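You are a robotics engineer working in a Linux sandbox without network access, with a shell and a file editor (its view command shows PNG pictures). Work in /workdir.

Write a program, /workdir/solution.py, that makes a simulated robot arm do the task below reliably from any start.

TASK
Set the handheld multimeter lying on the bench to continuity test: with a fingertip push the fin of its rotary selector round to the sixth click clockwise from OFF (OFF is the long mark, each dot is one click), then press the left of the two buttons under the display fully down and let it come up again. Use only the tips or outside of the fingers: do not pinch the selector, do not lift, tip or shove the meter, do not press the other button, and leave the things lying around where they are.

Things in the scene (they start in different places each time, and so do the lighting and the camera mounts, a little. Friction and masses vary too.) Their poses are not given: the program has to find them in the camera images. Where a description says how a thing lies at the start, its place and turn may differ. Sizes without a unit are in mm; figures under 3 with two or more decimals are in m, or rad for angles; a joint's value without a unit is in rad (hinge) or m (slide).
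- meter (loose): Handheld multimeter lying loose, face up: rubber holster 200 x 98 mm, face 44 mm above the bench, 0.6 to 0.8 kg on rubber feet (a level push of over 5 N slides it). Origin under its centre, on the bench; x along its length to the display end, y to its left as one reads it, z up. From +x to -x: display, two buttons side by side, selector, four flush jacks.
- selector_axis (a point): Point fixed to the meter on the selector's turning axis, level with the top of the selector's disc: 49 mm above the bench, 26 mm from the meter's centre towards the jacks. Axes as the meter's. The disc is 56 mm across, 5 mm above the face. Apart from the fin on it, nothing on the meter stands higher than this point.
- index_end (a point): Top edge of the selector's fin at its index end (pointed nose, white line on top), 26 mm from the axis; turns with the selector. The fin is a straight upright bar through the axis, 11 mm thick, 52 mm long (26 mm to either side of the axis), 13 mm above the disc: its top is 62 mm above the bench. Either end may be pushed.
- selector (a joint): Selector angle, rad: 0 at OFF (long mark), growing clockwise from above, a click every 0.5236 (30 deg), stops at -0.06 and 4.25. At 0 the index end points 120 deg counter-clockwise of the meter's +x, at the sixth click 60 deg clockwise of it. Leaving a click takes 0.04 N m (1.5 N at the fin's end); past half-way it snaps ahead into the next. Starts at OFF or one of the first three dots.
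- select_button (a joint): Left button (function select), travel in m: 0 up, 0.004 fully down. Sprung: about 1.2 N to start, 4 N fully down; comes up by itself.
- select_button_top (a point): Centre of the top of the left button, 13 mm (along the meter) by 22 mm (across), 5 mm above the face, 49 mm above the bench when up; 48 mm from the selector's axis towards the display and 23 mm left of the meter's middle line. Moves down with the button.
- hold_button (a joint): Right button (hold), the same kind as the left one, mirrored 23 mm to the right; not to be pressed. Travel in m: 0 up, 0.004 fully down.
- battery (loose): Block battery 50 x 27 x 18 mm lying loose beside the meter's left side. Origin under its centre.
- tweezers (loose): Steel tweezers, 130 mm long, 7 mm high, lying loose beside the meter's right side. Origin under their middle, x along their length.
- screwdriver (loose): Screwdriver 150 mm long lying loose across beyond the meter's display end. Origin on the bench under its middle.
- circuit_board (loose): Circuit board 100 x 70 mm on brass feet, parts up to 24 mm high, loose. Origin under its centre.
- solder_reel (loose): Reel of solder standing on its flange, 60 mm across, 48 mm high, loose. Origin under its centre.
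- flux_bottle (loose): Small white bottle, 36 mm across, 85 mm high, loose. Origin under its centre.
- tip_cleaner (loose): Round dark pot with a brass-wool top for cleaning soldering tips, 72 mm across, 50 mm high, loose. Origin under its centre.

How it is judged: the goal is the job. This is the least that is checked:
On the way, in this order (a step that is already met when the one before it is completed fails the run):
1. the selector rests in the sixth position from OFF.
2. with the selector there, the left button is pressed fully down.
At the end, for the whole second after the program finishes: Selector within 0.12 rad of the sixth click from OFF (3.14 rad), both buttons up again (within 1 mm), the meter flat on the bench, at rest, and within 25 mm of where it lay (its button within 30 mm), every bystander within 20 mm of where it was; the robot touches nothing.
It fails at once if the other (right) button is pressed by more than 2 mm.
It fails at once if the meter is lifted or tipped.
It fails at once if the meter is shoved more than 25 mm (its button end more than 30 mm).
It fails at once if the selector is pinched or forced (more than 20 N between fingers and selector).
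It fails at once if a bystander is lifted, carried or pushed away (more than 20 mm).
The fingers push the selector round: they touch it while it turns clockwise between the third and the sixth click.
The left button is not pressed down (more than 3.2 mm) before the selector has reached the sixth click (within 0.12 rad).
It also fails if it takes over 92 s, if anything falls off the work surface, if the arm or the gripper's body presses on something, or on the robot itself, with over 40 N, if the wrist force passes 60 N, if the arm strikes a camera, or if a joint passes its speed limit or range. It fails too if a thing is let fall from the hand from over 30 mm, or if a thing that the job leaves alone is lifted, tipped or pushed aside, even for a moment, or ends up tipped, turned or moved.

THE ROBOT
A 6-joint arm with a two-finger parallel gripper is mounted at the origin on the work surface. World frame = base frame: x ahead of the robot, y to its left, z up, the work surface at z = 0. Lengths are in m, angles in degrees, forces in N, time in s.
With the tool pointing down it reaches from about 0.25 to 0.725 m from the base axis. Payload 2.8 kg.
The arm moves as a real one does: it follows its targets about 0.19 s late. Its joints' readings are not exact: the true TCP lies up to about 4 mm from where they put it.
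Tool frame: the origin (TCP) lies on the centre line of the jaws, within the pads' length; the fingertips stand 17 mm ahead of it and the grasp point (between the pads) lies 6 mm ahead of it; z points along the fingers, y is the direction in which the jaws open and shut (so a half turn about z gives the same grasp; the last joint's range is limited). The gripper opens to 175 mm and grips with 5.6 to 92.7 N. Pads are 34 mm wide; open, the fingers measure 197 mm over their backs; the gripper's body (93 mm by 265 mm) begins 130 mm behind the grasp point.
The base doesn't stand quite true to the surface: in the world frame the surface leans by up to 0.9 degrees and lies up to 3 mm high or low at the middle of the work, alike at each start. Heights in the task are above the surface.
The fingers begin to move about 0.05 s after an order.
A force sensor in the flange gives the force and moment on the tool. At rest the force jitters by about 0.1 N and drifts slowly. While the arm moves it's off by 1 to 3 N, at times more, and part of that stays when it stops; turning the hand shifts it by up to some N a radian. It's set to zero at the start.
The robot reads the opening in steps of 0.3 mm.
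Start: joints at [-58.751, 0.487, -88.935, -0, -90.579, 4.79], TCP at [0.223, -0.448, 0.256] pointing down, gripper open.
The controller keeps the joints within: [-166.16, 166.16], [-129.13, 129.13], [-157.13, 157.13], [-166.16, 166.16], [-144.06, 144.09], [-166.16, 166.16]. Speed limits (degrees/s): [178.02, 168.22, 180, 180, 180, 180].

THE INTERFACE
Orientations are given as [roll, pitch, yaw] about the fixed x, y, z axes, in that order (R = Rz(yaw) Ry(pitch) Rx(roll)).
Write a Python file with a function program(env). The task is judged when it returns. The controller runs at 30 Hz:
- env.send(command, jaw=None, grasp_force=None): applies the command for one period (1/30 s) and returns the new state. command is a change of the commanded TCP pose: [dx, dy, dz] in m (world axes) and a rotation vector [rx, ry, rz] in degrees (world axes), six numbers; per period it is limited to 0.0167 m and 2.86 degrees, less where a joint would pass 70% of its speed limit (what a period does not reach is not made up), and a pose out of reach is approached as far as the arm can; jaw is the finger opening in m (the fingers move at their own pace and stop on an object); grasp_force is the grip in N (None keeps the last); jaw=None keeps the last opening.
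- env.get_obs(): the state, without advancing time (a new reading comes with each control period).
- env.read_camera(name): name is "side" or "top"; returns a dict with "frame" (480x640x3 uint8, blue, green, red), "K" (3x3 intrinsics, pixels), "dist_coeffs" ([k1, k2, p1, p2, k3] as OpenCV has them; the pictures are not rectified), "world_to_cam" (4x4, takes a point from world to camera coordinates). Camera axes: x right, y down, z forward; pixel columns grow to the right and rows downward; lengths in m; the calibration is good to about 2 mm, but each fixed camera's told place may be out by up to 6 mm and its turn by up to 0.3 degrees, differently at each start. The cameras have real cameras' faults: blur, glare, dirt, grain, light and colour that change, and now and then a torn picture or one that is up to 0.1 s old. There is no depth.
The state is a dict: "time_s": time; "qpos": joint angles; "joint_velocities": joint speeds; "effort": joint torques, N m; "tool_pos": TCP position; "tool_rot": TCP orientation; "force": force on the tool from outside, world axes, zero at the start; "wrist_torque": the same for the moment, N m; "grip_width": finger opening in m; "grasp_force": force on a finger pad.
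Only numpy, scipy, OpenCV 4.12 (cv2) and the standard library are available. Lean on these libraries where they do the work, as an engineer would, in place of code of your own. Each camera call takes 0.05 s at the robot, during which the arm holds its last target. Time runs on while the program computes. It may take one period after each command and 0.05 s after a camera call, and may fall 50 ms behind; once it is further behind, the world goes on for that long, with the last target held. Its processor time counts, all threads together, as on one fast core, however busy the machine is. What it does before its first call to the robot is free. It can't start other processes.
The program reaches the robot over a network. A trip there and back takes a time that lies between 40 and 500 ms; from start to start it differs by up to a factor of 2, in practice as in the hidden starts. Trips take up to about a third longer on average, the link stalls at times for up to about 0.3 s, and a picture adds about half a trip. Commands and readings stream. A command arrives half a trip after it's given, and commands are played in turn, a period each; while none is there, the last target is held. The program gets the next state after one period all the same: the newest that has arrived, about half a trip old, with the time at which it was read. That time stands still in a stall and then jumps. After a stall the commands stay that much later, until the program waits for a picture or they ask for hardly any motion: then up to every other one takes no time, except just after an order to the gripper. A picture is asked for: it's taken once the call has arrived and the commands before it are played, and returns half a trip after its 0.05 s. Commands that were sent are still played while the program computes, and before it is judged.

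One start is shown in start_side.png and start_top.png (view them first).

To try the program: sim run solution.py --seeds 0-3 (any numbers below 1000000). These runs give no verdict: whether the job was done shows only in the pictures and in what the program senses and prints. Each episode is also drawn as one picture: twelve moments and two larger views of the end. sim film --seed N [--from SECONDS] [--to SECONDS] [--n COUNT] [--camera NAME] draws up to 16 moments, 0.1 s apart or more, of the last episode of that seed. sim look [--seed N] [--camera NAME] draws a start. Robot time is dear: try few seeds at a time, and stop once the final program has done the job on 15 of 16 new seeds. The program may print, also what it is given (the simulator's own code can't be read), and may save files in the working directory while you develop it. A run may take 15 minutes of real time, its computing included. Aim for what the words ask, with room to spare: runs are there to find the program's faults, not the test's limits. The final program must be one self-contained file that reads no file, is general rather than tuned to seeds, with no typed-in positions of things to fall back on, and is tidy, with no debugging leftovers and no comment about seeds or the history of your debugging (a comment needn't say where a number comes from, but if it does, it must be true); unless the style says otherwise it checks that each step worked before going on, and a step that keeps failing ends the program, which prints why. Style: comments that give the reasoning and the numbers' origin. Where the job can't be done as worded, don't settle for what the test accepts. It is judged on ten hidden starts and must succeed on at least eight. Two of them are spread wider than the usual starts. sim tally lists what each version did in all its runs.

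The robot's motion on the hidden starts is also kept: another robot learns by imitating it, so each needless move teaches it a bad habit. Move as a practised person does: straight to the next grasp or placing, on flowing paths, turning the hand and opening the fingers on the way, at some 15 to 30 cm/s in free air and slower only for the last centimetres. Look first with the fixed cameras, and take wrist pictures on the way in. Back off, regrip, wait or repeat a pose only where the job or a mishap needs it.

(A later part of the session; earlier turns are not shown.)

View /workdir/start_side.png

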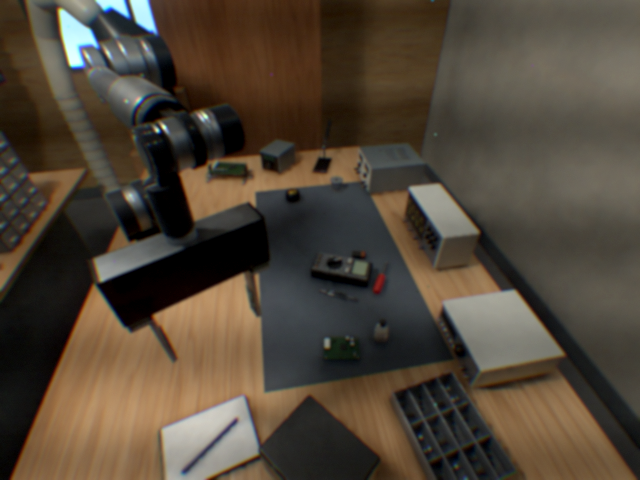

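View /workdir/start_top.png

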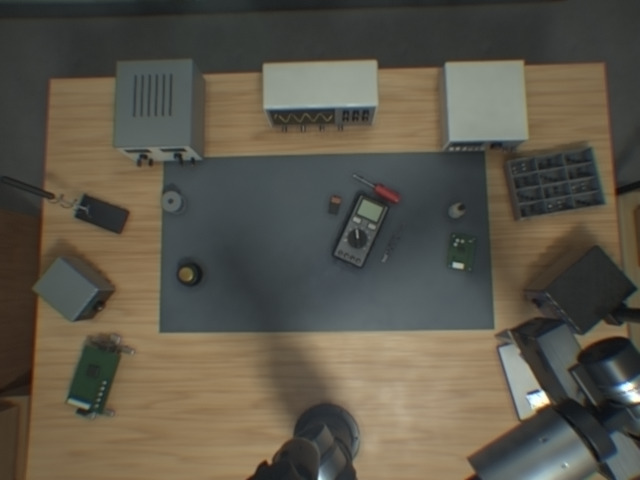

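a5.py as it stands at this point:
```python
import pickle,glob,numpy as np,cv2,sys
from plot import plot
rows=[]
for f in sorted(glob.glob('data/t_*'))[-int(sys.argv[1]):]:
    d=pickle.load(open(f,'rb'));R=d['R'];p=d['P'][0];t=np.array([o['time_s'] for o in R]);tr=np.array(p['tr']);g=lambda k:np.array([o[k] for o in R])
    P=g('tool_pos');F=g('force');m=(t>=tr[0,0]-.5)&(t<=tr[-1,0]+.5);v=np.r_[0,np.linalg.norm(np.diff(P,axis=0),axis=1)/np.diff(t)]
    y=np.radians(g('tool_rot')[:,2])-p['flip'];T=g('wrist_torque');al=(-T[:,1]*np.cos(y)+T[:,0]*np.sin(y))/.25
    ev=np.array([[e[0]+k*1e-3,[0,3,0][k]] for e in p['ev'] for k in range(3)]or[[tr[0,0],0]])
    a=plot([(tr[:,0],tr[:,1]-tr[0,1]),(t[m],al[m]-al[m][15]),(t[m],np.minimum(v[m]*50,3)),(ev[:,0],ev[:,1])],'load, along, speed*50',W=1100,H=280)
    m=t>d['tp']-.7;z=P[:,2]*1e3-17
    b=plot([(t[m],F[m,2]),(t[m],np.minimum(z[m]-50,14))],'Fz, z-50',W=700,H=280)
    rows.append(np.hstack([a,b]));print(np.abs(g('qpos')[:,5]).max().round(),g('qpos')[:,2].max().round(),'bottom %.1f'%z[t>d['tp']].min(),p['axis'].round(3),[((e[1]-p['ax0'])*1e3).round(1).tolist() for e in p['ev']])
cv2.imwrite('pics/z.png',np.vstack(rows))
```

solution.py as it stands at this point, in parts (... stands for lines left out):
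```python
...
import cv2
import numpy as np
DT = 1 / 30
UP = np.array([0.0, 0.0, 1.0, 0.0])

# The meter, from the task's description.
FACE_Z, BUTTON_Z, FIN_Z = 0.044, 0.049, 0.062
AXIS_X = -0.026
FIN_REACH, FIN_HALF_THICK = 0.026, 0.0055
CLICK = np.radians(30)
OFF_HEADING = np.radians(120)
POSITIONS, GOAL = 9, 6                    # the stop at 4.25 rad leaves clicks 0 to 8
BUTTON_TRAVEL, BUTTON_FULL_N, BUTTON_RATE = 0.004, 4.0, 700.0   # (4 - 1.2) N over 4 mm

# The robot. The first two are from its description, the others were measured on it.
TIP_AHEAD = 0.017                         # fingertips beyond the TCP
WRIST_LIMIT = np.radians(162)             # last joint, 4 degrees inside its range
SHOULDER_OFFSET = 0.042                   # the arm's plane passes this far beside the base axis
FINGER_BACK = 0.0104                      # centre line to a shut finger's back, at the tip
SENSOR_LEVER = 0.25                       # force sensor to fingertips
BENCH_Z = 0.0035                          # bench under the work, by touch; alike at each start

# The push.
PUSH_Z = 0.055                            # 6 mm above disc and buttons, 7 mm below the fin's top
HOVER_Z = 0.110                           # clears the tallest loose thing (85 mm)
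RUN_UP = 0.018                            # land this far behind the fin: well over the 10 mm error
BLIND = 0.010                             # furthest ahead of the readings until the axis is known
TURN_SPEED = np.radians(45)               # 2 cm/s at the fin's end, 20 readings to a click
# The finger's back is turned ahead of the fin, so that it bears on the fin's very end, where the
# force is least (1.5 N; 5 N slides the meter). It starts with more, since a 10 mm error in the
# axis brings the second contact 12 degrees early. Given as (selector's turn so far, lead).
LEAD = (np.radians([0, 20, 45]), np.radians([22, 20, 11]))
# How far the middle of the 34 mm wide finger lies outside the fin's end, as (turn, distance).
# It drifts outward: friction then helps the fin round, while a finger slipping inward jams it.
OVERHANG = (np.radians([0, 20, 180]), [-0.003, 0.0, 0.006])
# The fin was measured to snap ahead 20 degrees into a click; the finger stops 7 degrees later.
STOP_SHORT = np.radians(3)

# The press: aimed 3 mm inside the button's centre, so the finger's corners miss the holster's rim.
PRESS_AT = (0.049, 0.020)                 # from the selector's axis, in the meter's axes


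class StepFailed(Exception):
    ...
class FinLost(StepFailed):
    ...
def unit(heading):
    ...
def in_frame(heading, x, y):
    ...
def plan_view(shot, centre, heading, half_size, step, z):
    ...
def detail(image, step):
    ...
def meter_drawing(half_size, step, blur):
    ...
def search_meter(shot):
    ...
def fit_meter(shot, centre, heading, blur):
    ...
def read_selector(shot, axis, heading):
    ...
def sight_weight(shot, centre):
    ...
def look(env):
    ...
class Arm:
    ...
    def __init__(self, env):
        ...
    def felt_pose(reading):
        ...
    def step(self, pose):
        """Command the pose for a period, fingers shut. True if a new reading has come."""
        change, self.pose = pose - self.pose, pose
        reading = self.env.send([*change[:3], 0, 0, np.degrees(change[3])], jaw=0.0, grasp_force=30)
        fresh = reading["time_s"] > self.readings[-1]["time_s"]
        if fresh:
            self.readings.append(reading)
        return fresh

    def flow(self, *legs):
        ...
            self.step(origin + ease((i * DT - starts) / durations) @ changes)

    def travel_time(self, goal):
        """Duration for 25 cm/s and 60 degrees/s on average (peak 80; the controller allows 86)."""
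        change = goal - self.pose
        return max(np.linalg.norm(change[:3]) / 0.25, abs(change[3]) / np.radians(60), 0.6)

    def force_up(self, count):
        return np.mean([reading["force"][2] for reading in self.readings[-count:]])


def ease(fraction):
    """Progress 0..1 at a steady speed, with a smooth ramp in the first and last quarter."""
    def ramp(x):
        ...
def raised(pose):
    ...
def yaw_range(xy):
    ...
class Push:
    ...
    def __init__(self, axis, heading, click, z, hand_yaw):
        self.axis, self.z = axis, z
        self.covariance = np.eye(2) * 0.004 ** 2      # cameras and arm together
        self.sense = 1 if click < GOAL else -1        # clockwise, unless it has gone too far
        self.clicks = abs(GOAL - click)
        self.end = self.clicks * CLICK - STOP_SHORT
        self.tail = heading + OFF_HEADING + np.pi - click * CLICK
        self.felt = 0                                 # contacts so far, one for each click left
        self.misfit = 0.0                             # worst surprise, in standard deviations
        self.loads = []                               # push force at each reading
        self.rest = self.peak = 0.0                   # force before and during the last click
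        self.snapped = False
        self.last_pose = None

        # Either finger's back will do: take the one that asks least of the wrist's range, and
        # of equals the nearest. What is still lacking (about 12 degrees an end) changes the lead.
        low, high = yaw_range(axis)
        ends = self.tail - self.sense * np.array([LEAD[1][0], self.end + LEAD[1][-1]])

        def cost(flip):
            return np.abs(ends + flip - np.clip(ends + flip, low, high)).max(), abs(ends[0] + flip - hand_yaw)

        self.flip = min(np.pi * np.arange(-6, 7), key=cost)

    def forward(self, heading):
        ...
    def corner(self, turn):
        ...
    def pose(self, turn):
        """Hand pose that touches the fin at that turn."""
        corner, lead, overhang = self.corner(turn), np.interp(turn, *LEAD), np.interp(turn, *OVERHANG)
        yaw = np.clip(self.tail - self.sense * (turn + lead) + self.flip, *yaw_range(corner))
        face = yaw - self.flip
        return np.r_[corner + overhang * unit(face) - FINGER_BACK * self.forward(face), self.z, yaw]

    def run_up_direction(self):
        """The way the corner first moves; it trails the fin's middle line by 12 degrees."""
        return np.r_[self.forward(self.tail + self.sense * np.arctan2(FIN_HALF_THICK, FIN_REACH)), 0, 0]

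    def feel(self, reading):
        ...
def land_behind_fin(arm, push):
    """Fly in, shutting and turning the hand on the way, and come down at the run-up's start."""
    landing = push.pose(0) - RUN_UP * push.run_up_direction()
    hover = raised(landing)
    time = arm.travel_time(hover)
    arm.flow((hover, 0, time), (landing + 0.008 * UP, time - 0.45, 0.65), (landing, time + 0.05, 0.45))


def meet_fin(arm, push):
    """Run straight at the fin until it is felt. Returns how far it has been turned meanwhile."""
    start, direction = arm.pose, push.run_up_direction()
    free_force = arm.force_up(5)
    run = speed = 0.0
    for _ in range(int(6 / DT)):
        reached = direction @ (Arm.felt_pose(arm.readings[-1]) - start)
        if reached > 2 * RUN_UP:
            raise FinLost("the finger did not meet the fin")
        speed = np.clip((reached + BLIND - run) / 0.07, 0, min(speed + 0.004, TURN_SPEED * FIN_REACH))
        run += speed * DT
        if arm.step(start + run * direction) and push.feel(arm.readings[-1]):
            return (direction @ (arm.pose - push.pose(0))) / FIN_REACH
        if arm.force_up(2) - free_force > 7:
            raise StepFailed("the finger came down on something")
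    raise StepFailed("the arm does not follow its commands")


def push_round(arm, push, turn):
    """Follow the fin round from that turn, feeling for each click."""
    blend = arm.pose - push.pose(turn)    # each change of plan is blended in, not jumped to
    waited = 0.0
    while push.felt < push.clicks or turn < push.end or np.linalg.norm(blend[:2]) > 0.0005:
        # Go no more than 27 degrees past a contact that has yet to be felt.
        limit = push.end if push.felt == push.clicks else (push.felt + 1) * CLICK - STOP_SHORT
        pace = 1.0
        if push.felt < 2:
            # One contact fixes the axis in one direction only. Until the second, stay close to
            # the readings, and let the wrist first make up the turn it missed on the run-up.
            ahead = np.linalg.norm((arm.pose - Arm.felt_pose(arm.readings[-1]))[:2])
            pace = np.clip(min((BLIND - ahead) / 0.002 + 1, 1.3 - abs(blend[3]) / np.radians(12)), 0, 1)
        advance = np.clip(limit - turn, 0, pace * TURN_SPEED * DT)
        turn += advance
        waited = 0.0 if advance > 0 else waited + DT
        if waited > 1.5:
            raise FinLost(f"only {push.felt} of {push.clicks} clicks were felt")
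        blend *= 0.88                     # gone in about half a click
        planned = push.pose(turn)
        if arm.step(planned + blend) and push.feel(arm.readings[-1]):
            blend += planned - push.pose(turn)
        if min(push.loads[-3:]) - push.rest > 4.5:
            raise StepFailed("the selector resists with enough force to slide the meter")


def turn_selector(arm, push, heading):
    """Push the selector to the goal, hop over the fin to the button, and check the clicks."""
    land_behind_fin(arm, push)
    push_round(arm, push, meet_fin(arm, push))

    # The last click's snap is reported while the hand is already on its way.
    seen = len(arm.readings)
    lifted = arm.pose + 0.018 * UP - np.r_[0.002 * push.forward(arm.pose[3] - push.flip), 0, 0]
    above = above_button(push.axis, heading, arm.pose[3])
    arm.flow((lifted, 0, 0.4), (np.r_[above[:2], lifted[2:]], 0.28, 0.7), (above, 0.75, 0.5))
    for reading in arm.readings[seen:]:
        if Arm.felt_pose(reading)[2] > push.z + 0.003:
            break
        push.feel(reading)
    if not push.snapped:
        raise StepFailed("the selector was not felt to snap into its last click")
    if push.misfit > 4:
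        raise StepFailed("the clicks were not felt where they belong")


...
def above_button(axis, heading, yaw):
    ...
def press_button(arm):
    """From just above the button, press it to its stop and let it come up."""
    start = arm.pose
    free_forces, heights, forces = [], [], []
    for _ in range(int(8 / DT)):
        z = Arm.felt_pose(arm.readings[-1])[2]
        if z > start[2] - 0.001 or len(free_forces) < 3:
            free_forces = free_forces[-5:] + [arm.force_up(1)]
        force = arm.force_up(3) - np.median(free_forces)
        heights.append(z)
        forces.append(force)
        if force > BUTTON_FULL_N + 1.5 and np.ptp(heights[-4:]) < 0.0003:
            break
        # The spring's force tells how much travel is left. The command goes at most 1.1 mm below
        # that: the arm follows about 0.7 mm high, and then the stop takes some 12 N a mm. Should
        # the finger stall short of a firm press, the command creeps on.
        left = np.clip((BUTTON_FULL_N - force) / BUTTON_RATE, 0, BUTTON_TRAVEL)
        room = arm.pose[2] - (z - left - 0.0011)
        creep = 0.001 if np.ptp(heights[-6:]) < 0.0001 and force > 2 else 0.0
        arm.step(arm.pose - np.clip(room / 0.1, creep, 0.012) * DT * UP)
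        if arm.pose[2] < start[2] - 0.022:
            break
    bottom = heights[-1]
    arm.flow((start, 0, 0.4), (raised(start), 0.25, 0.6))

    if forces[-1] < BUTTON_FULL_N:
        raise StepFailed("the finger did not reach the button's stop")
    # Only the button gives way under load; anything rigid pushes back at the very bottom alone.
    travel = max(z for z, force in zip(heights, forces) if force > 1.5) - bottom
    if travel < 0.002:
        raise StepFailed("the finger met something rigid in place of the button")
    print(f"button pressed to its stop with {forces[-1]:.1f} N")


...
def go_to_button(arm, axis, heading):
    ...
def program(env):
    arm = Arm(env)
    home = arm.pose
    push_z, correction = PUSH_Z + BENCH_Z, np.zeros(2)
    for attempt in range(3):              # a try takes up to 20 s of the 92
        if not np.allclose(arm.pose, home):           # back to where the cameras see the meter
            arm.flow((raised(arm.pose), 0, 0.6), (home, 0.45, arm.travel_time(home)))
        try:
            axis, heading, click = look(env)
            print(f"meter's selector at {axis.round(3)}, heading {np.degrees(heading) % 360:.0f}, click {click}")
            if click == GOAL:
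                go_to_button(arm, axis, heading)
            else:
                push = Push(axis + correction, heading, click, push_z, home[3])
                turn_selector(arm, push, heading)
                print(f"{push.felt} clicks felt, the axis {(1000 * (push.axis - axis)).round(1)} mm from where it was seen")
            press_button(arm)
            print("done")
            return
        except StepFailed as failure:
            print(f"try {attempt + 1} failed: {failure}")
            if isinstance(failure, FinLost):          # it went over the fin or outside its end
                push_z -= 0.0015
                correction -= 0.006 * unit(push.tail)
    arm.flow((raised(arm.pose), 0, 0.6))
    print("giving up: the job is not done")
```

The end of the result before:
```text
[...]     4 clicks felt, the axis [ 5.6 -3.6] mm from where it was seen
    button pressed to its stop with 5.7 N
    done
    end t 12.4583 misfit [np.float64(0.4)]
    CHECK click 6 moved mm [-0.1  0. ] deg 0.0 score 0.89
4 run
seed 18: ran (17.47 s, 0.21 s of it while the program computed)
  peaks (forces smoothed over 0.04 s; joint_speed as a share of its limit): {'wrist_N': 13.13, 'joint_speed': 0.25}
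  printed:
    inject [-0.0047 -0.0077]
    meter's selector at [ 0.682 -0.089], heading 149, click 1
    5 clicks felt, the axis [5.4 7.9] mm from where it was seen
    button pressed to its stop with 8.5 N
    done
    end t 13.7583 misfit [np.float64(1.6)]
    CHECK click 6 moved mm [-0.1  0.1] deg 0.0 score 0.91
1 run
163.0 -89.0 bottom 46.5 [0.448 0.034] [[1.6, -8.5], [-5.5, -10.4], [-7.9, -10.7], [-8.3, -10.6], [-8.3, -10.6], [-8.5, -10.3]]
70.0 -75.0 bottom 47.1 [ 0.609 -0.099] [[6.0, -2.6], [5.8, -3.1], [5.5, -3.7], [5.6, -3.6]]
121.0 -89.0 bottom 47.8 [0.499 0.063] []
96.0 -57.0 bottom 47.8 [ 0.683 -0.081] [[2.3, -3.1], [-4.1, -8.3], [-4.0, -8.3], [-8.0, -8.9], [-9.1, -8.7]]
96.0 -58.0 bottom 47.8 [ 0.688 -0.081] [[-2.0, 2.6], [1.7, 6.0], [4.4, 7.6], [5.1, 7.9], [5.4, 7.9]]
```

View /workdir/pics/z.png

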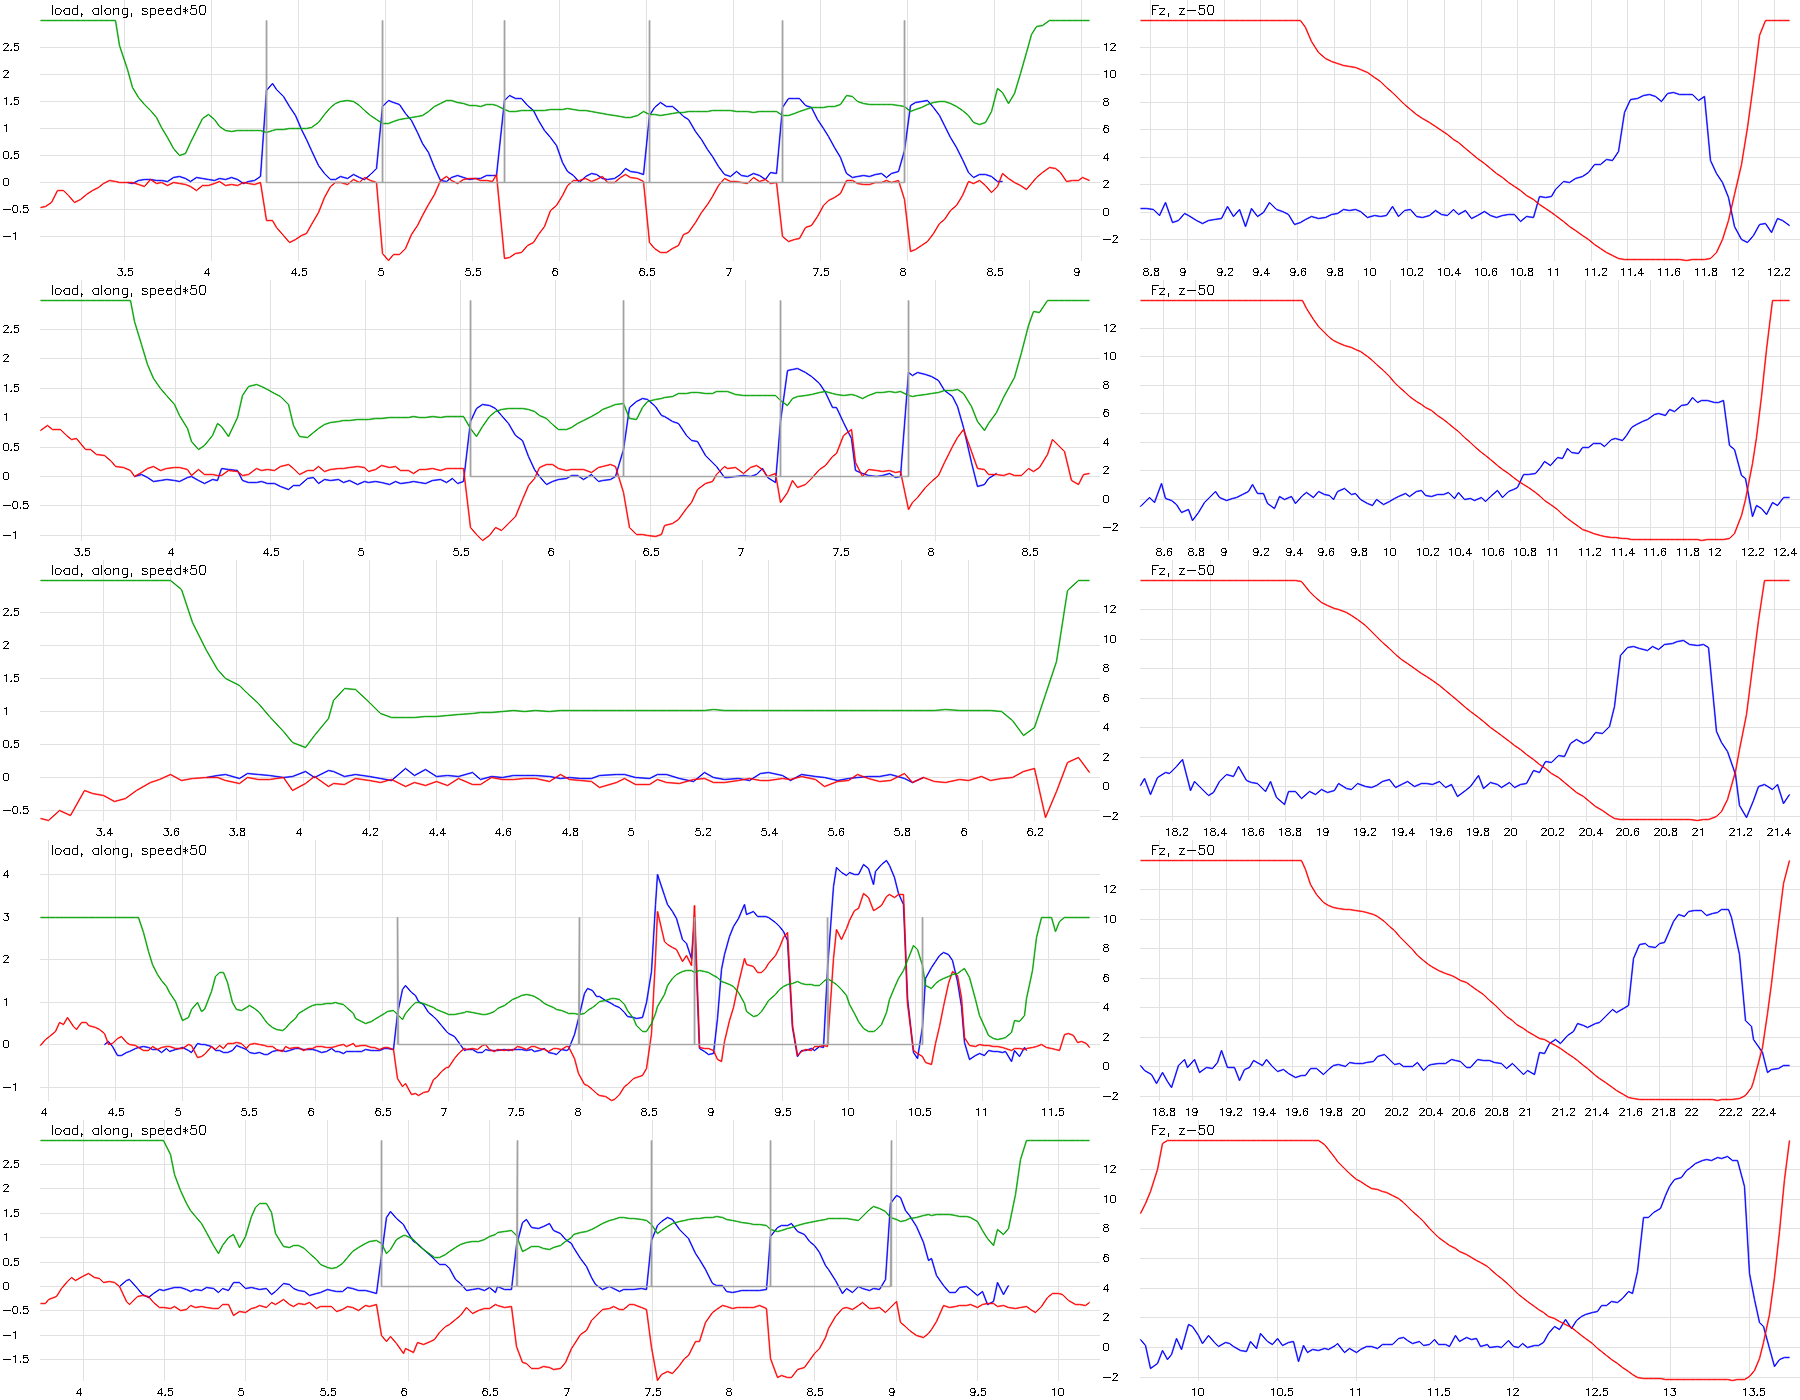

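```bash
cd /workdir; python - <<'E'
s=open('solution.py').read()
def rep(a,b):
    global s
    assert s.count(a)==1,a
    s=s.replace(a,b)
rep('''BLIND = 0.010                             # furthest ahead of the readings until the axis is known
''','')
rep('''OVERHANG = (np.radians([0, 20, 180]), [-0.003, 0.0, 0.006])
''','''OVERHANG = (np.radians([0, 20, 180]), [-0.003, 0.0, 0.006])
MAX_OVERHANG = 0.010                      # leaves 7 mm of the finger on the fin
''')
rep('''CLICK = np.radians(30)
''','''CORNER_LAG = np.arctan2(FIN_HALF_THICK, FIN_REACH)   # the pushed corner trails the fin's middle
CLICK = np.radians(30)
''')
rep('''    def force_up(self''','''    def pace(self):
        """Share of full speed that keeps the command within about a click (14 mm) of the readings."""
        ahead = np.linalg.norm((self.pose - self.felt_pose(self.readings[-1]))[:2])
        return np.clip((0.016 - ahead) / 0.007, 0, 1)

    def force_up(self''')
rep('''        self.felt = 0   ''','''        self.extra_overhang = 0.0
        self.felt = 0   ''')
rep('''        corner, lead, overhang = self.corner(turn), np.interp(turn, *LEAD), np.interp(turn, *OVERHANG)
''','''        corner, lead = self.corner(turn), np.interp(turn, *LEAD)
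        overhang = min(np.interp(turn, *OVERHANG) + self.extra_overhang, MAX_OVERHANG)
''')
rep('''        """The way the corner first moves; it trails the fin's middle line by 12 degrees."""
        return np.r_[self.forward(self.tail + self.sense * np.arctan2(FIN_HALF_THICK, FIN_REACH)), 0, 0]
''','''        """The way the corner first moves."""
        return np.r_[self.forward(self.tail + self.sense * CORNER_LAG), 0, 0]

    def rejoin(self, pose):
        """The turn to which this hand pose has pushed the fin, given the axis as now known.

        If the finger proves to be further out than planned it stays there, rather than slip inward.
        """
        face = pose[3] - self.flip
        reach = self.forward(face) @ (pose[:2] - self.axis) + FINGER_BACK
        turn = (self.sense * (self.tail - face) + CORNER_LAG
                + np.arcsin(np.clip(reach / np.hypot(FIN_REACH, FIN_HALF_THICK), -1, 1)))
        overhang = unit(face) @ (pose[:2] - self.corner(turn))
        self.extra_overhang = max(overhang - np.interp(turn, *OVERHANG), 0)
        return min(turn, self.end)
''')
a=s.index('def meet_fin');b=s.index('def turn_selector')
s=s[:a]+'''def meet_fin(arm, push):
    """Run straight at the fin until it is felt."""
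    start, direction = arm.pose, push.run_up_direction()
    free_force = arm.force_up(5)
    for i in range(int(6 / DT)):
        speed = min(arm.pace(), (i + 1) / 5) * TURN_SPEED * FIN_REACH
        if arm.step(arm.pose + speed * DT * direction) and push.feel(arm.readings[-1]):
            return
        if direction @ (Arm.felt_pose(arm.readings[-1]) - start) > 2 * RUN_UP:
            raise FinLost("the finger did not meet the fin")
        if arm.force_up(2) - free_force > 7:          # twice the sensor's error in motion
            raise StepFailed("the finger came down on something")
    raise StepFailed("the arm does not follow its commands")


def push_round(arm, push):
    """Follow the fin round, feeling for each click."""
    contact, waited = True, 0.0
    while True:
        if contact:                       # the plan has changed: blend it in rather than jump
            turn = push.rejoin(arm.pose)
            blend = arm.pose - push.pose(turn)
        if push.felt == push.clicks and turn >= push.end - 1e-9:
            return
        # Go no more than 27 degrees past a contact that has yet to be felt.
        limit = min(push.felt + 1, push.clicks) * CLICK - STOP_SHORT
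        pace = 1.0
        if push.felt < 2:
            # One contact fixes the axis in one direction only. Until the second, stay close to
            # the readings, and let the wrist first make up the turn it missed on the run-up.
            pace = min(arm.pace(), max(1.3 - abs(blend[3]) / np.radians(12), 0))
        advance = np.clip(limit - turn, 0, pace * TURN_SPEED * DT)
        turn += advance
        blend *= 0.88                     # gone in about half a click
        contact = arm.step(push.pose(turn) + blend) and push.feel(arm.readings[-1])

        waited = 0.0 if advance > 0 else waited + DT
        if waited > 1.5:                  # longer than the slowest link with a stall
            raise FinLost(f"only {push.felt} of {push.clicks} clicks were felt")
        if min(push.loads[-3:]) - push.rest > 4.5:
            raise StepFailed("the selector resists with enough force to slide the meter")


'''+s[b:]
rep("    push_round(arm, push, meet_fin(arm, push))","    meet_fin(arm, push)\n    push_round(arm, push)")
open('solution.py','w').write(s)
E
mk(){ cat solution.py tail.py > $1; cat >> $1; }
mk f1.py <<'E'
_lk=look;_e=[]
def look(env):
    a,h,c=_lk(env); t=h+OFF_HEADING+np.pi-c*CLICK
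    if not _e: _e.append(in_frame(t,*{0:(-.009,-.005),1:(.010,0.),2:(.006,.008),3:(.009,-.003)}[c%4]))
    print('inject',_e[0].round(4)); return a+_e[0],h,c
E
sim run f1.py --seeds 17-19 | grep -v drawn
cat solution.py tail.py > test.py;sim run test.py --seeds 20 | grep -v drawn
mk f3.py <<'E'
_p2=_prog
def _prog(env):
    global GOAL
    GOAL=7; arm=Arm(env); home=arm.pose; a,h,c=look(env); turn_selector(arm,Push(a,h,c,PUSH_Z+BENCH_Z,home[3]),h)
    arm.flow((raised(arm.pose),0,.6),(home,.45,arm.travel_time(home)))
    for i in range(25): arm.step(arm.pose)
    GOAL=6;_A.clear();_P.clear();_p2(env)
E
sim run f3.py --seeds 22 | grep -v drawn; python a5.py 5
```

View /workdir/pics/z.png

```text
seed 17: ran (25.27 s, 0.32 s of it while the program computed)
  peaks (forces smoothed over 0.04 s; joint_speed as a share of its limit): {'wrist_N': 9.87, 'joint_speed': 0.26}
  printed:
    inject [-0.009 -0.003]
    meter's selector at [0.544 0.082], heading 7, click 3
    try 1 failed: only 1 of 3 clicks were felt
    inject [-0.009 -0.003]
    meter's selector at [0.544 0.082], heading 7, click 4
    2 clicks felt, the axis [11.5  2.5] mm from where it was seen
    button pressed to its stop with 8.6 N
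    done
    end t 21.4083 misfit [0.0, np.float64(1.8)]
    CHECK click 6 moved mm [ 0.3 -0.1] deg -0.0 score 0.90
seed 18: ran (18.89 s, 0.3 s of it while the program computed)
  peaks (forces smoothed over 0.04 s; joint_speed as a share of its limit): {'wrist_N': 7.13, 'joint_speed': 0.25}
  printed:
    inject [0.0052 0.0086]
    meter's selector at [ 0.692 -0.072], heading 149, click 1
    5 clicks felt, the axis [-3.8 -8.3] mm from where it was seen
    button pressed to its stop with 5.5 N
    done
    end t 15.175 misfit [np.float64(2.2)]
    CHECK click 6 moved mm [-0.1  0.1] deg 0.0 score 0.91
seed 19: ran (15.03 s, 0.29 s of it while the program computed)
  peaks (forces smoothed over 0.04 s; joint_speed as a share of its limit): {'wrist_N': 15.6, 'joint_speed': 0.44}
  printed:
    inject [0.0049 0.0091]
    meter's selector at [0.457 0.044], heading 273, click 0
    6 clicks felt, the axis [ -8.9 -11. ] mm from where it was seen
    button pressed to its stop with 10.3 N
    done
    end t 11.85 misfit [np.float64(3.2)]
    CHECK click 6 moved mm [-0.3  0.3] deg 0.0 score 0.91
3 run
seed 20: ran (16.29 s, 0.19 s of it while the program computed)
  peaks (forces smoothed over 0.04 s; joint_speed as a share of its limit): {'wrist_N': 7.96, 'joint_speed': 0.27}
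  printed:
    meter's selector at [0.505 0.071], heading 325, click 1
    5 clicks felt, the axis [-0.1  8.2] mm from where it was seen
    button pressed to its stop with 6.4 N
    done
    end t 12.7333 misfit [np.float64(1.3)]
    CHECK click 6 moved mm [-0.2 -0.2] deg -0.1 score 0.88
1 run
seed 22: ran (26.51 s, 0.49 s of it while the program computed)
  peaks (forces smoothed over 0.04 s; joint_speed as a share of its limit): {'wrist_N': 11.23, 'joint_speed': 0.27}
  printed:
    meter's selector at [0.632 0.013], heading 204, click 7
    1 clicks felt, the axis [1.9 2. ] mm from where it was seen
    button pressed to its stop with 10.5 N
    done
    end t 22.95 misfit [0.0]
    CHECK click 6 moved mm [0.  0.1] deg 0.0 score 0.90
1 run
162.0 -89.0 bottom 46.3 [0.448 0.033] [[1.6, -8.5], [-5.4, -10.4], [-11.9, -11.2], [-8.4, -11.6], [-8.5, -11.5], [-8.9, -11.0]]
96.0 -55.0 bottom 48.0 [ 0.688 -0.081] [[2.3, -3.1], [-4.2, -8.3], [-4.2, -8.3], [-4.2, -8.3], [-3.8, -8.3]]
81.0 -83.0 bottom 48.4 [0.544 0.08 ] [[0.5, -1.8]]
121.0 -89.0 bottom 47.8 [0.505 0.079] [[-3.4, 5.3], [0.6, 8.2], [0.7, 8.2], [0.3, 8.1], [-0.1, 8.2]]
47.0 -76.0 bottom 47.7 [0.634 0.015] [[1.9, 2.0]]
```

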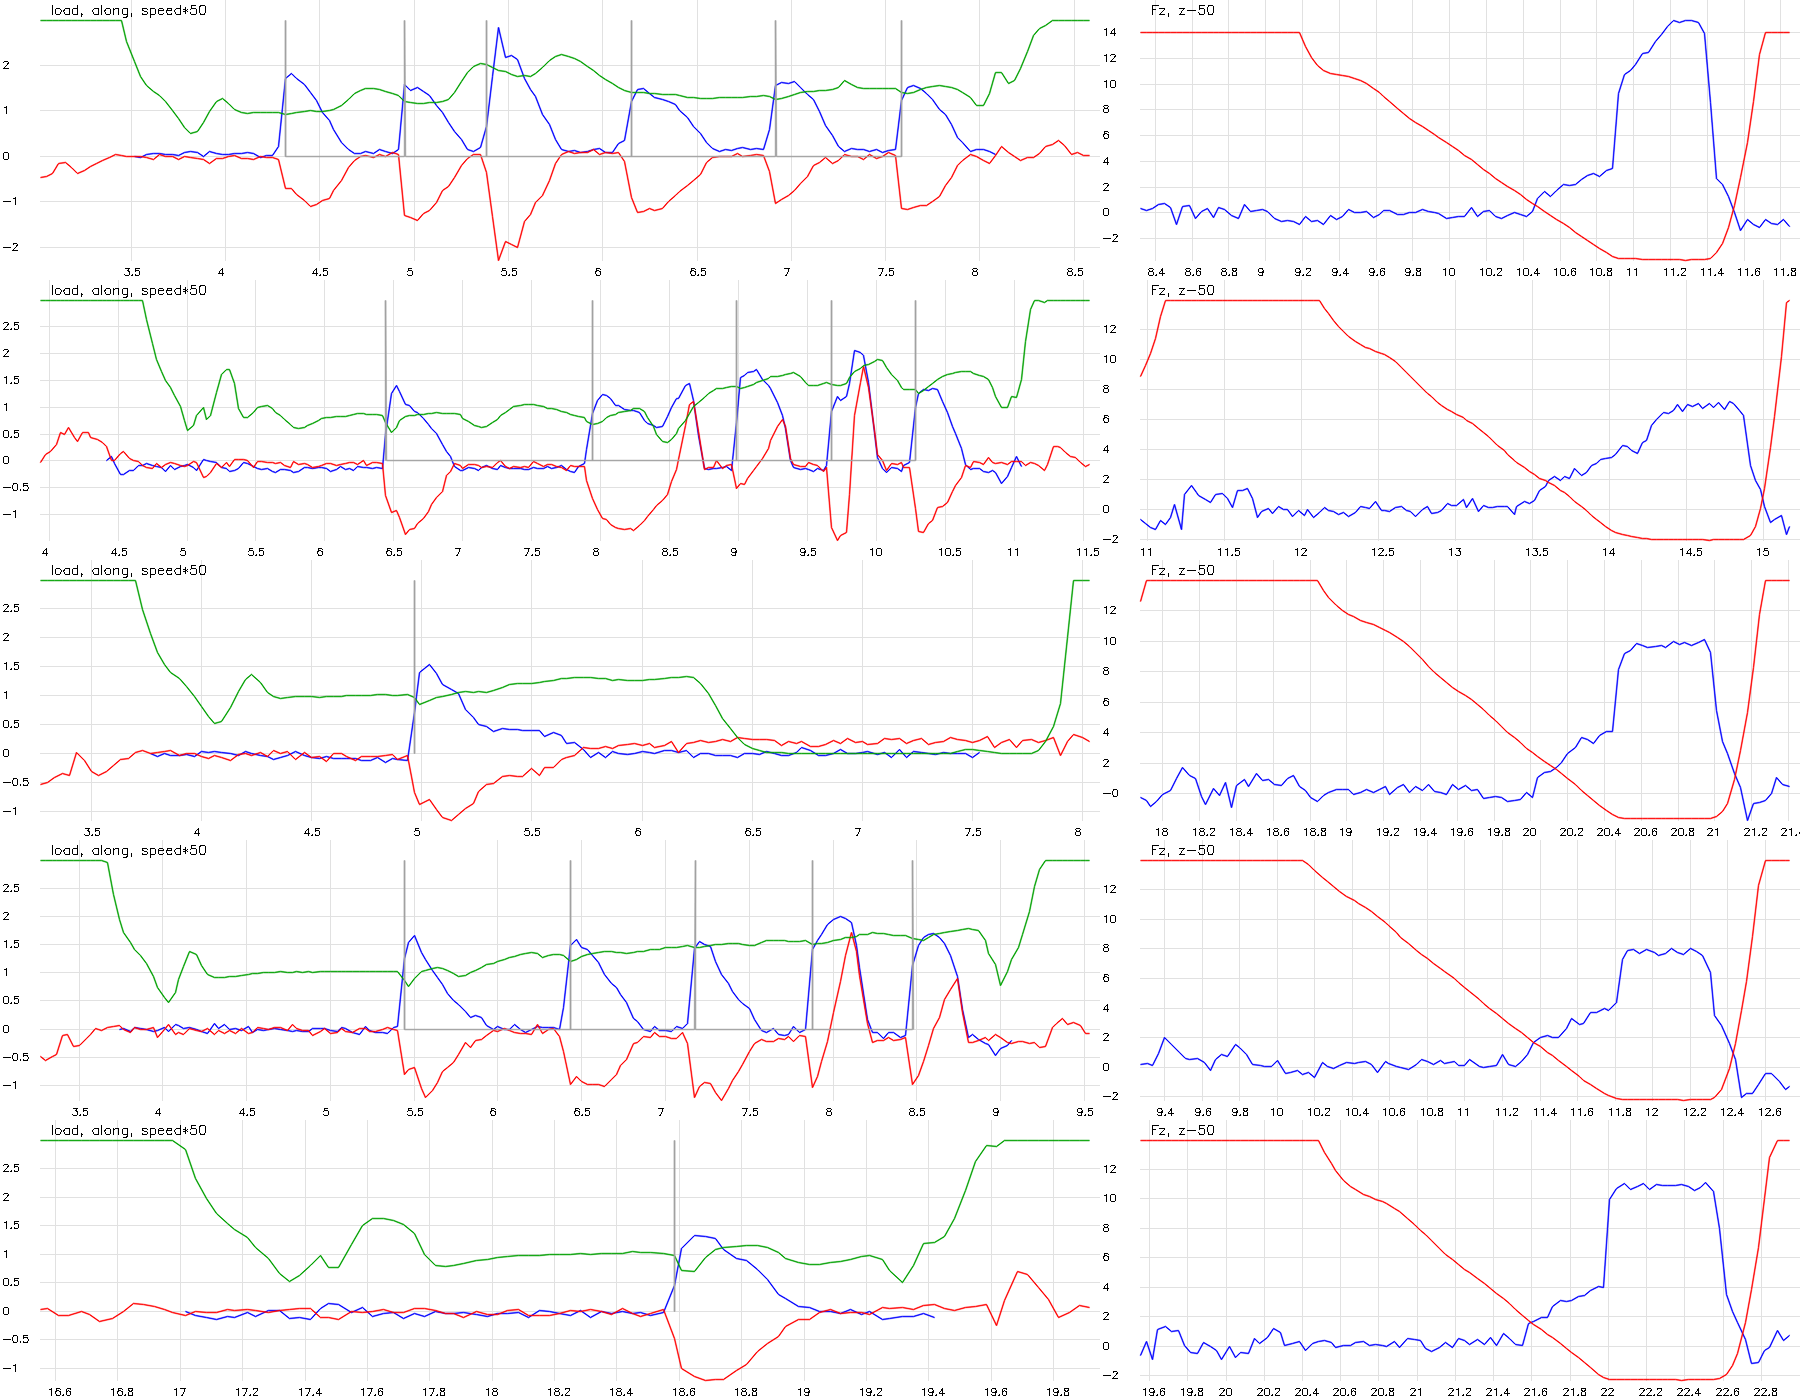

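```bash
cd /workdir; python - <<'E'
s=open('solution.py').read()
def rep(a,b):
    global s
    assert s.count(a)==1,a
    s=s.replace(a,b)
rep("[-0.003, 0.0, 0.006]","[-0.004, -0.001, 0.006]")
rep('''        change, self.pose = pose - self.pose, pose
''','''        change = pose - self.pose
        change[3] = np.clip(change[3], -MAX_YAW_STEP, MAX_YAW_STEP)
        self.pose = self.pose + change
''')
rep("The first two are from","The first three are from")
rep('''SHOULDER_OFFSET =''','''MAX_YAW_STEP = np.radians(2.8)            # a period; the controller drops what is over 2.86
SHOULDER_OFFSET =''')
rep("if z > start[2] - 0.001 or len(free_forces) < 3:","if z > start[2] - 0.002 or len(free_forces) < 3:      # still in the air: the sensor's zero")
rep('''        if force > BUTTON_FULL_N + 1.5 and np.ptp(heights[-4:]) < 0.0003:
            break
''','''        if force > BUTTON_FULL_N + 1.5 and np.ptp(heights[-4:]) < 0.0003:
            break                         # more than the spring can give, and no longer sinking
''')
rep('''        if arm.pose[2] < start[2] - 0.022:
            break
''','''        if arm.pose[2] < start[2] - 0.022:
            break                         # twice the expected 11 mm: nothing is there
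''')
rep("if travel < 0.002:","if travel < 0.0015:")
rep('''        if min(push.loads[-3:]) - push.rest > 4.5:
''','''        if min(push.loads[-3:]) - push.rest > 4.5:    # 5 N slides it
''')
rep('''            print(f"meter's selector at {axis.round(3)}, heading {np.degrees(heading) % 360:.0f}, click {click}")
''','''            print(f"selector seen at {axis.round(3)} in click {click}, "
                  f"meter heading {np.degrees(heading) % 360:.0f} degrees")
''')
rep('''                print(f"{push.felt} clicks felt, the axis {(1000 * (push.axis - axis)).round(1)} mm from where it was seen")
''','''                print(f"clicks felt: {push.felt}; the axis lay "
                      f"{1000 * np.linalg.norm(push.axis - axis):.1f} mm from where it was seen")
''')
rep('''            return np.abs(ends + flip - np.clip(ends + flip, low, high)).max(), abs(ends[0] + flip - hand_yaw)
''','''            yaws = ends + flip
            return np.abs(yaws - np.clip(yaws, low, high)).max(), abs(yaws[0] - hand_yaw)
''')
rep("lacking (about 12 degrees an end) changes the lead.","lacking (up to some 30 degrees) changes the lead.")
rep('''        # Either finger's back will do: take the one that asks least of the wrist's range, and
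        # of equals the nearest. What is still lacking (up to some 30 degrees) changes the lead.
''','''        # Either finger's back will do: take the one that asks least of the wrist's range, and
        # of equals the nearest. What the wrist still lacks changes the lead.
''')
rep("# The push.\n","# The push. Heights are above the bench.\n")
open('solution.py','w').write(s)
E
sed -n 1,62p solution.py; sed -n '/^class Push/,/^def land/p' solution.py
python - <<'E'
import sys;sys.path.insert(0,'/workdir')
import solution as s,numpy as np
# wrist range: resulting lead at the first and last contact over all headings, rotation needed
for k in range(4):
  o=[]
  for h in np.radians(np.arange(0,360,2)):
    p=s.Push(np.array([.6,.1]),h,k,.058,-1.11);L=lambda t:np.degrees(p.tail-t-(p.pose(t)[3]-p.flip))
    o.append([L(0),L((p.clicks-1)*s.CLICK),L(p.end-np.radians(7)),L(p.end),abs(np.degrees(p.pose(0)[3]+1.11))])
  print(k,np.min(o,0).round(),np.max(o,0).round())
E
```

```text
"""Set a multimeter to continuity: push its selector to the sixth click, press the left button.

The fixed cameras give the meter's pose and the click the selector starts in. Their errors and
the arm's add up to some 10 mm, but the last click forgives only about 5 mm. So the rest is done
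by feel: the back of the shut fingers pushes the fin's square tail end round, and each time it
meets the fin in a new click, that contact counts the click and corrects the place of the axis.
The corrected axis also aims the press on the button.

Readings arrive up to most of a second after the command that caused them. Near contact the
command is therefore never let further ahead of what has been felt than is harmless.

Units are m, s, N and rad. A pose is [x, y, z, yaw] of the fingertips, the hand pointing down.
"""
import cv2
import numpy as np

DT = 1 / 30
UP = np.array([0.0, 0.0, 1.0, 0.0])

# The meter, from the task's description.
FACE_Z, BUTTON_Z, FIN_Z = 0.044, 0.049, 0.062
AXIS_X = -0.026
FIN_REACH, FIN_HALF_THICK = 0.026, 0.0055
CORNER_LAG = np.arctan2(FIN_HALF_THICK, FIN_REACH)   # the pushed corner trails the fin's middle
CLICK = np.radians(30)
OFF_HEADING = np.radians(120)
POSITIONS, GOAL = 9, 6                    # the stop at 4.25 rad leaves clicks 0 to 8
BUTTON_TRAVEL, BUTTON_FULL_N, BUTTON_RATE = 0.004, 4.0, 700.0   # (4 - 1.2) N over 4 mm

# The robot. The first three are from its description, the others were measured on it.
TIP_AHEAD = 0.017                         # fingertips beyond the TCP
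WRIST_LIMIT = np.radians(162)             # last joint, 4 degrees inside its range
MAX_YAW_STEP = np.radians(2.8)            # a period; the controller drops what is over 2.86
SHOULDER_OFFSET = 0.042                   # the arm's plane passes this far beside the base axis
FINGER_BACK = 0.0104                      # centre line to a shut finger's back, at the tip
SENSOR_LEVER = 0.25                       # force sensor to fingertips
BENCH_Z = 0.0035                          # bench under the work, by touch; alike at each start

# The push. Heights are above the bench.
PUSH_Z = 0.055                            # 6 mm above disc and buttons, 7 mm below the fin's top
HOVER_Z = 0.110                           # clears the tallest loose thing (85 mm)
RUN_UP = 0.018                            # land this far behind the fin: well over the 10 mm error
TURN_SPEED = np.radians(45)               # 2 cm/s at the fin's end, 20 readings to a click
# The finger's back is turned ahead of the fin, so that it bears on the fin's very end, where the
# force is least (1.5 N; 5 N slides the meter). It starts with more, since a 10 mm error in the
# axis brings the second contact 12 degrees early. Given as (selector's turn so far, lead).
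LEAD = (np.radians([0, 20, 45]), np.radians([22, 20, 11]))
# How far the middle of the 34 mm wide finger lies outside the fin's end, as (turn, distance).
# It drifts outward: friction then helps the fin round, while a finger slipping inward jams it.
OVERHANG = (np.radians([0, 20, 180]), [-0.004, -0.001, 0.006])
MAX_OVERHANG = 0.010                      # leaves 7 mm of the finger on the fin
# The fin was measured to snap ahead 20 degrees into a click; the finger stops 7 degrees later.
STOP_SHORT = np.radians(3)

# The press: aimed 3 mm inside the button's centre, so the finger's corners miss the holster's rim.
PRESS_AT = (0.049, 0.020)                 # from the selector's axis, in the meter's axes


class StepFailed(Exception):
    """A step did not do what it should; the message says why."""


class Push:
    """One push of the selector from its present click to the goal.

    Holds the geometry and a Kalman estimate of the axis. Angles named `turn` are the selector's,
    counted from the starting click in the direction of the push.
    """

    def __init__(self, axis, heading, click, z, hand_yaw):
        self.axis, self.z = axis, z
        self.covariance = np.eye(2) * 0.004 ** 2      # cameras and arm together
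        self.sense = 1 if click < GOAL else -1        # clockwise, unless it has gone too far
        self.clicks = abs(GOAL - click)
        self.end = self.clicks * CLICK - STOP_SHORT
        self.tail = heading + OFF_HEADING + np.pi - click * CLICK
        self.extra_overhang = 0.0
        self.felt = 0                                 # contacts so far, one for each click left
        self.misfit = 0.0                             # worst surprise, in standard deviations
        self.loads = []                               # push force at each reading
        self.rest = self.peak = 0.0                   # force before and during the last click
        self.snapped = False
        self.last_pose = None

        # Either finger's back will do: take the one that asks least of the wrist's range, and
        # of equals the nearest. What the wrist still lacks changes the lead.
        low, high = yaw_range(axis)
        ends = self.tail - self.sense * np.array([LEAD[1][0], self.end + LEAD[1][-1]])

        def cost(flip):
            yaws = ends + flip
            return np.abs(yaws - np.clip(yaws, low, high)).max(), abs(yaws[0] - hand_yaw)

        self.flip = min(np.pi * np.arange(-6, 7), key=cost)

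    def forward(self, heading):
        """Direction of the push at a point lying in that heading from the axis."""
        return self.sense * unit(heading - np.pi / 2)

    def corner(self, turn):
        """The corner of the fin's tail on which the finger bears."""
        tail = self.tail - self.sense * turn
        return self.axis + FIN_REACH * unit(tail) - FIN_HALF_THICK * self.forward(tail)

    def pose(self, turn):
        """Hand pose that touches the fin at that turn."""
        corner, lead = self.corner(turn), np.interp(turn, *LEAD)
        overhang = min(np.interp(turn, *OVERHANG) + self.extra_overhang, MAX_OVERHANG)
        yaw = np.clip(self.tail - self.sense * (turn + lead) + self.flip, *yaw_range(corner))
        face = yaw - self.flip
        return np.r_[corner + overhang * unit(face) - FINGER_BACK * self.forward(face), self.z, yaw]

    def run_up_direction(self):
        """The way the corner first moves."""
        return np.r_[self.forward(self.tail + self.sense * CORNER_LAG), 0, 0]

    def rejoin(self, pose):
        """The turn to which this hand pose has pushed the fin, given the axis as now known.

        If the finger proves to be further out than planned it stays there, rather than slip inward.
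        """
        face = pose[3] - self.flip
        reach = self.forward(face) @ (pose[:2] - self.axis) + FINGER_BACK
        turn = (self.sense * (self.tail - face) + CORNER_LAG
                + np.arcsin(np.clip(reach / np.hypot(FIN_REACH, FIN_HALF_THICK), -1, 1)))
        overhang = unit(face) @ (pose[:2] - self.corner(turn))
        self.extra_overhang = max(overhang - np.interp(turn, *OVERHANG), 0)
        return min(turn, self.end)

    def feel(self, reading):
        """Take in a reading. True if it shows the finger meeting the fin in the next click."""
        pose, before = Arm.felt_pose(reading), self.last_pose
        self.last_pose = pose
        normal = self.forward(pose[3] - self.flip)
        # The moment over the long lever gives the sideways force to 0.05 N, several times better
        # than the force reading. Its zero wanders as the hand turns, so only quick rises count.
        moment = reading["wrist_torque"]
        self.loads.append(normal @ [moment[1], -moment[0]] / SENSOR_LEVER)
        load = self.loads[-1]
        if self.felt:
            self.peak = max(self.peak, load)
            self.snapped |= load - self.rest < 0.4 * (self.peak - self.rest)
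        if self.felt == self.clicks or len(self.loads) < 5 or pose[2] > FIN_Z + BENCH_Z:
            return False

        gap = normal @ (self.corner(self.felt * CLICK) - pose[:2]) - FINGER_BACK
        variance = normal @ self.covariance @ normal
        due = gap < 0.002 or (self.snapped and gap < 2.5 * np.sqrt(variance) + 0.001)
        quiet = min(self.loads[-5:-1])
        if load - quiet < 0.5 or (self.felt and not due):       # a click rises by 1.2 N or more
            return False

        # Contact was made within the last reading's travel, which a stalled link can stretch.
        stride = abs(normal @ (pose - before)[:2])
        surprise = -(gap + stride / 2 + 0.0005)       # the arm yields 0.5 mm before 0.5 N shows
        variance += 0.0005 ** 2 + stride ** 2 / 12
        gain = self.covariance @ normal / variance
        self.axis = self.axis + gain * surprise
        self.covariance = (self.covariance - np.outer(gain, gain) * variance
                           + np.eye(2) * 0.0003 ** 2)           # the meter may creep on its feet
        if self.felt:
            self.misfit = max(self.misfit, abs(surprise) / np.sqrt(variance))
        self.felt += 1
        self.rest, self.peak, self.snapped = quiet, load, False
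        return True


def land_behind_fin(arm, push):
0 [22. 11.  7.  0. 72.] [ 34.  11.  11.  11. 240.]
1 [22. 11. 11. 10. 52.] [ 22.  11.  11.  11. 230.]
2 [22. 11. 11. 10. 22.] [ 22.  11.  11.  11. 200.]
3 [22. 11. 11. 10.  0.] [ 22.  11.  11.  11. 170.]
```

```bash
cd /workdir; sed -i 's/# the arm yields 0.5 mm before 0.5 N shows/# the rise takes about 0.5 mm to show/' solution.py; sim run solution.py --seeds 100-107 | tee final_a.txt | grep -v -e drawn -e printed:
```

```text
seed 100: ran (15.78 s, 0.17 s of it while the program computed)
  peaks (forces smoothed over 0.04 s; joint_speed as a share of its limit): {'wrist_N': 10.29, 'joint_speed': 0.27}
    selector seen at [0.532 0.162] in click 0, meter heading 283 degrees
    clicks felt: 6; the axis lay 10.3 mm from where it was seen
    button pressed to its stop with 8.9 N
    done
seed 101: ran (14.16 s, 0.12 s of it while the program computed)
  peaks (forces smoothed over 0.04 s; joint_speed as a share of its limit): {'wrist_N': 11.15, 'joint_speed': 0.26}
    selector seen at [0.656 0.109] in click 2, meter heading 128 degrees
    clicks felt: 4; the axis lay 6.2 mm from where it was seen
    button pressed to its stop with 9.0 N
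    done
seed 102: ran (15.51 s, 0.12 s of it while the program computed)
  peaks (forces smoothed over 0.04 s; joint_speed as a share of its limit): {'wrist_N': 8.61, 'joint_speed': 0.3}
    selector seen at [ 0.553 -0.101] in click 1, meter heading 359 degrees
    clicks felt: 5; the axis lay 4.2 mm from where it was seen
    button pressed to its stop with 6.6 N
    done
seed 103: ran (14.09 s, 0.12 s of it while the program computed)
  peaks (forces smoothed over 0.04 s; joint_speed as a share of its limit): {'wrist_N': 8.93, 'joint_speed': 0.3}
    selector seen at [0.533 0.126] in click 2, meter heading 282 degrees
    clicks felt: 4; the axis lay 9.5 mm from where it was seen
    button pressed to its stop with 5.7 N
    done
seed 104: ran (12.62 s, 0.12 s of it while the program computed)
  peaks (forces smoothed over 0.04 s; joint_speed as a share of its limit): {'wrist_N': 9.85, 'joint_speed': 0.27}
    selector seen at [ 0.523 -0.023] in click 3, meter heading 290 degrees
    clicks felt: 3; the axis lay 6.5 mm from where it was seen
    button pressed to its stop with 8.2 N
    done
seed 105: ran (15.72 s, 0.13 s of it while the program computed)
  peaks (forces smoothed over 0.04 s; joint_speed as a share of its limit): {'wrist_N': 9.8, 'joint_speed': 0.29}
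    selector seen at [0.469 0.142] in click 0, meter heading 3 degrees
    clicks felt: 6; the axis lay 5.9 mm from where it was seen
    button pressed to its stop with 8.2 N
    done
seed 106: ran (12.88 s, 0.13 s of it while the program computed)
  peaks (forces smoothed over 0.04 s; joint_speed as a share of its limit): {'wrist_N': 9.61, 'joint_speed': 0.29}
    selector seen at [ 0.683 -0.102] in click 3, meter heading 226 degrees
    clicks felt: 3; the axis lay 8.5 mm from where it was seen
    button pressed to its stop with 7.4 N
    done
seed 107: ran (15.26 s, 0.12 s of it while the program computed)
  peaks (forces smoothed over 0.04 s; joint_speed as a share of its limit): {'wrist_N': 10.47, 'joint_speed': 0.31}
    selector seen at [0.515 0.091] in click 1, meter heading 266 degrees
    clicks felt: 5; the axis lay 8.2 mm from where it was seen
    button pressed to its stop with 6.4 N
    done
8 run
```

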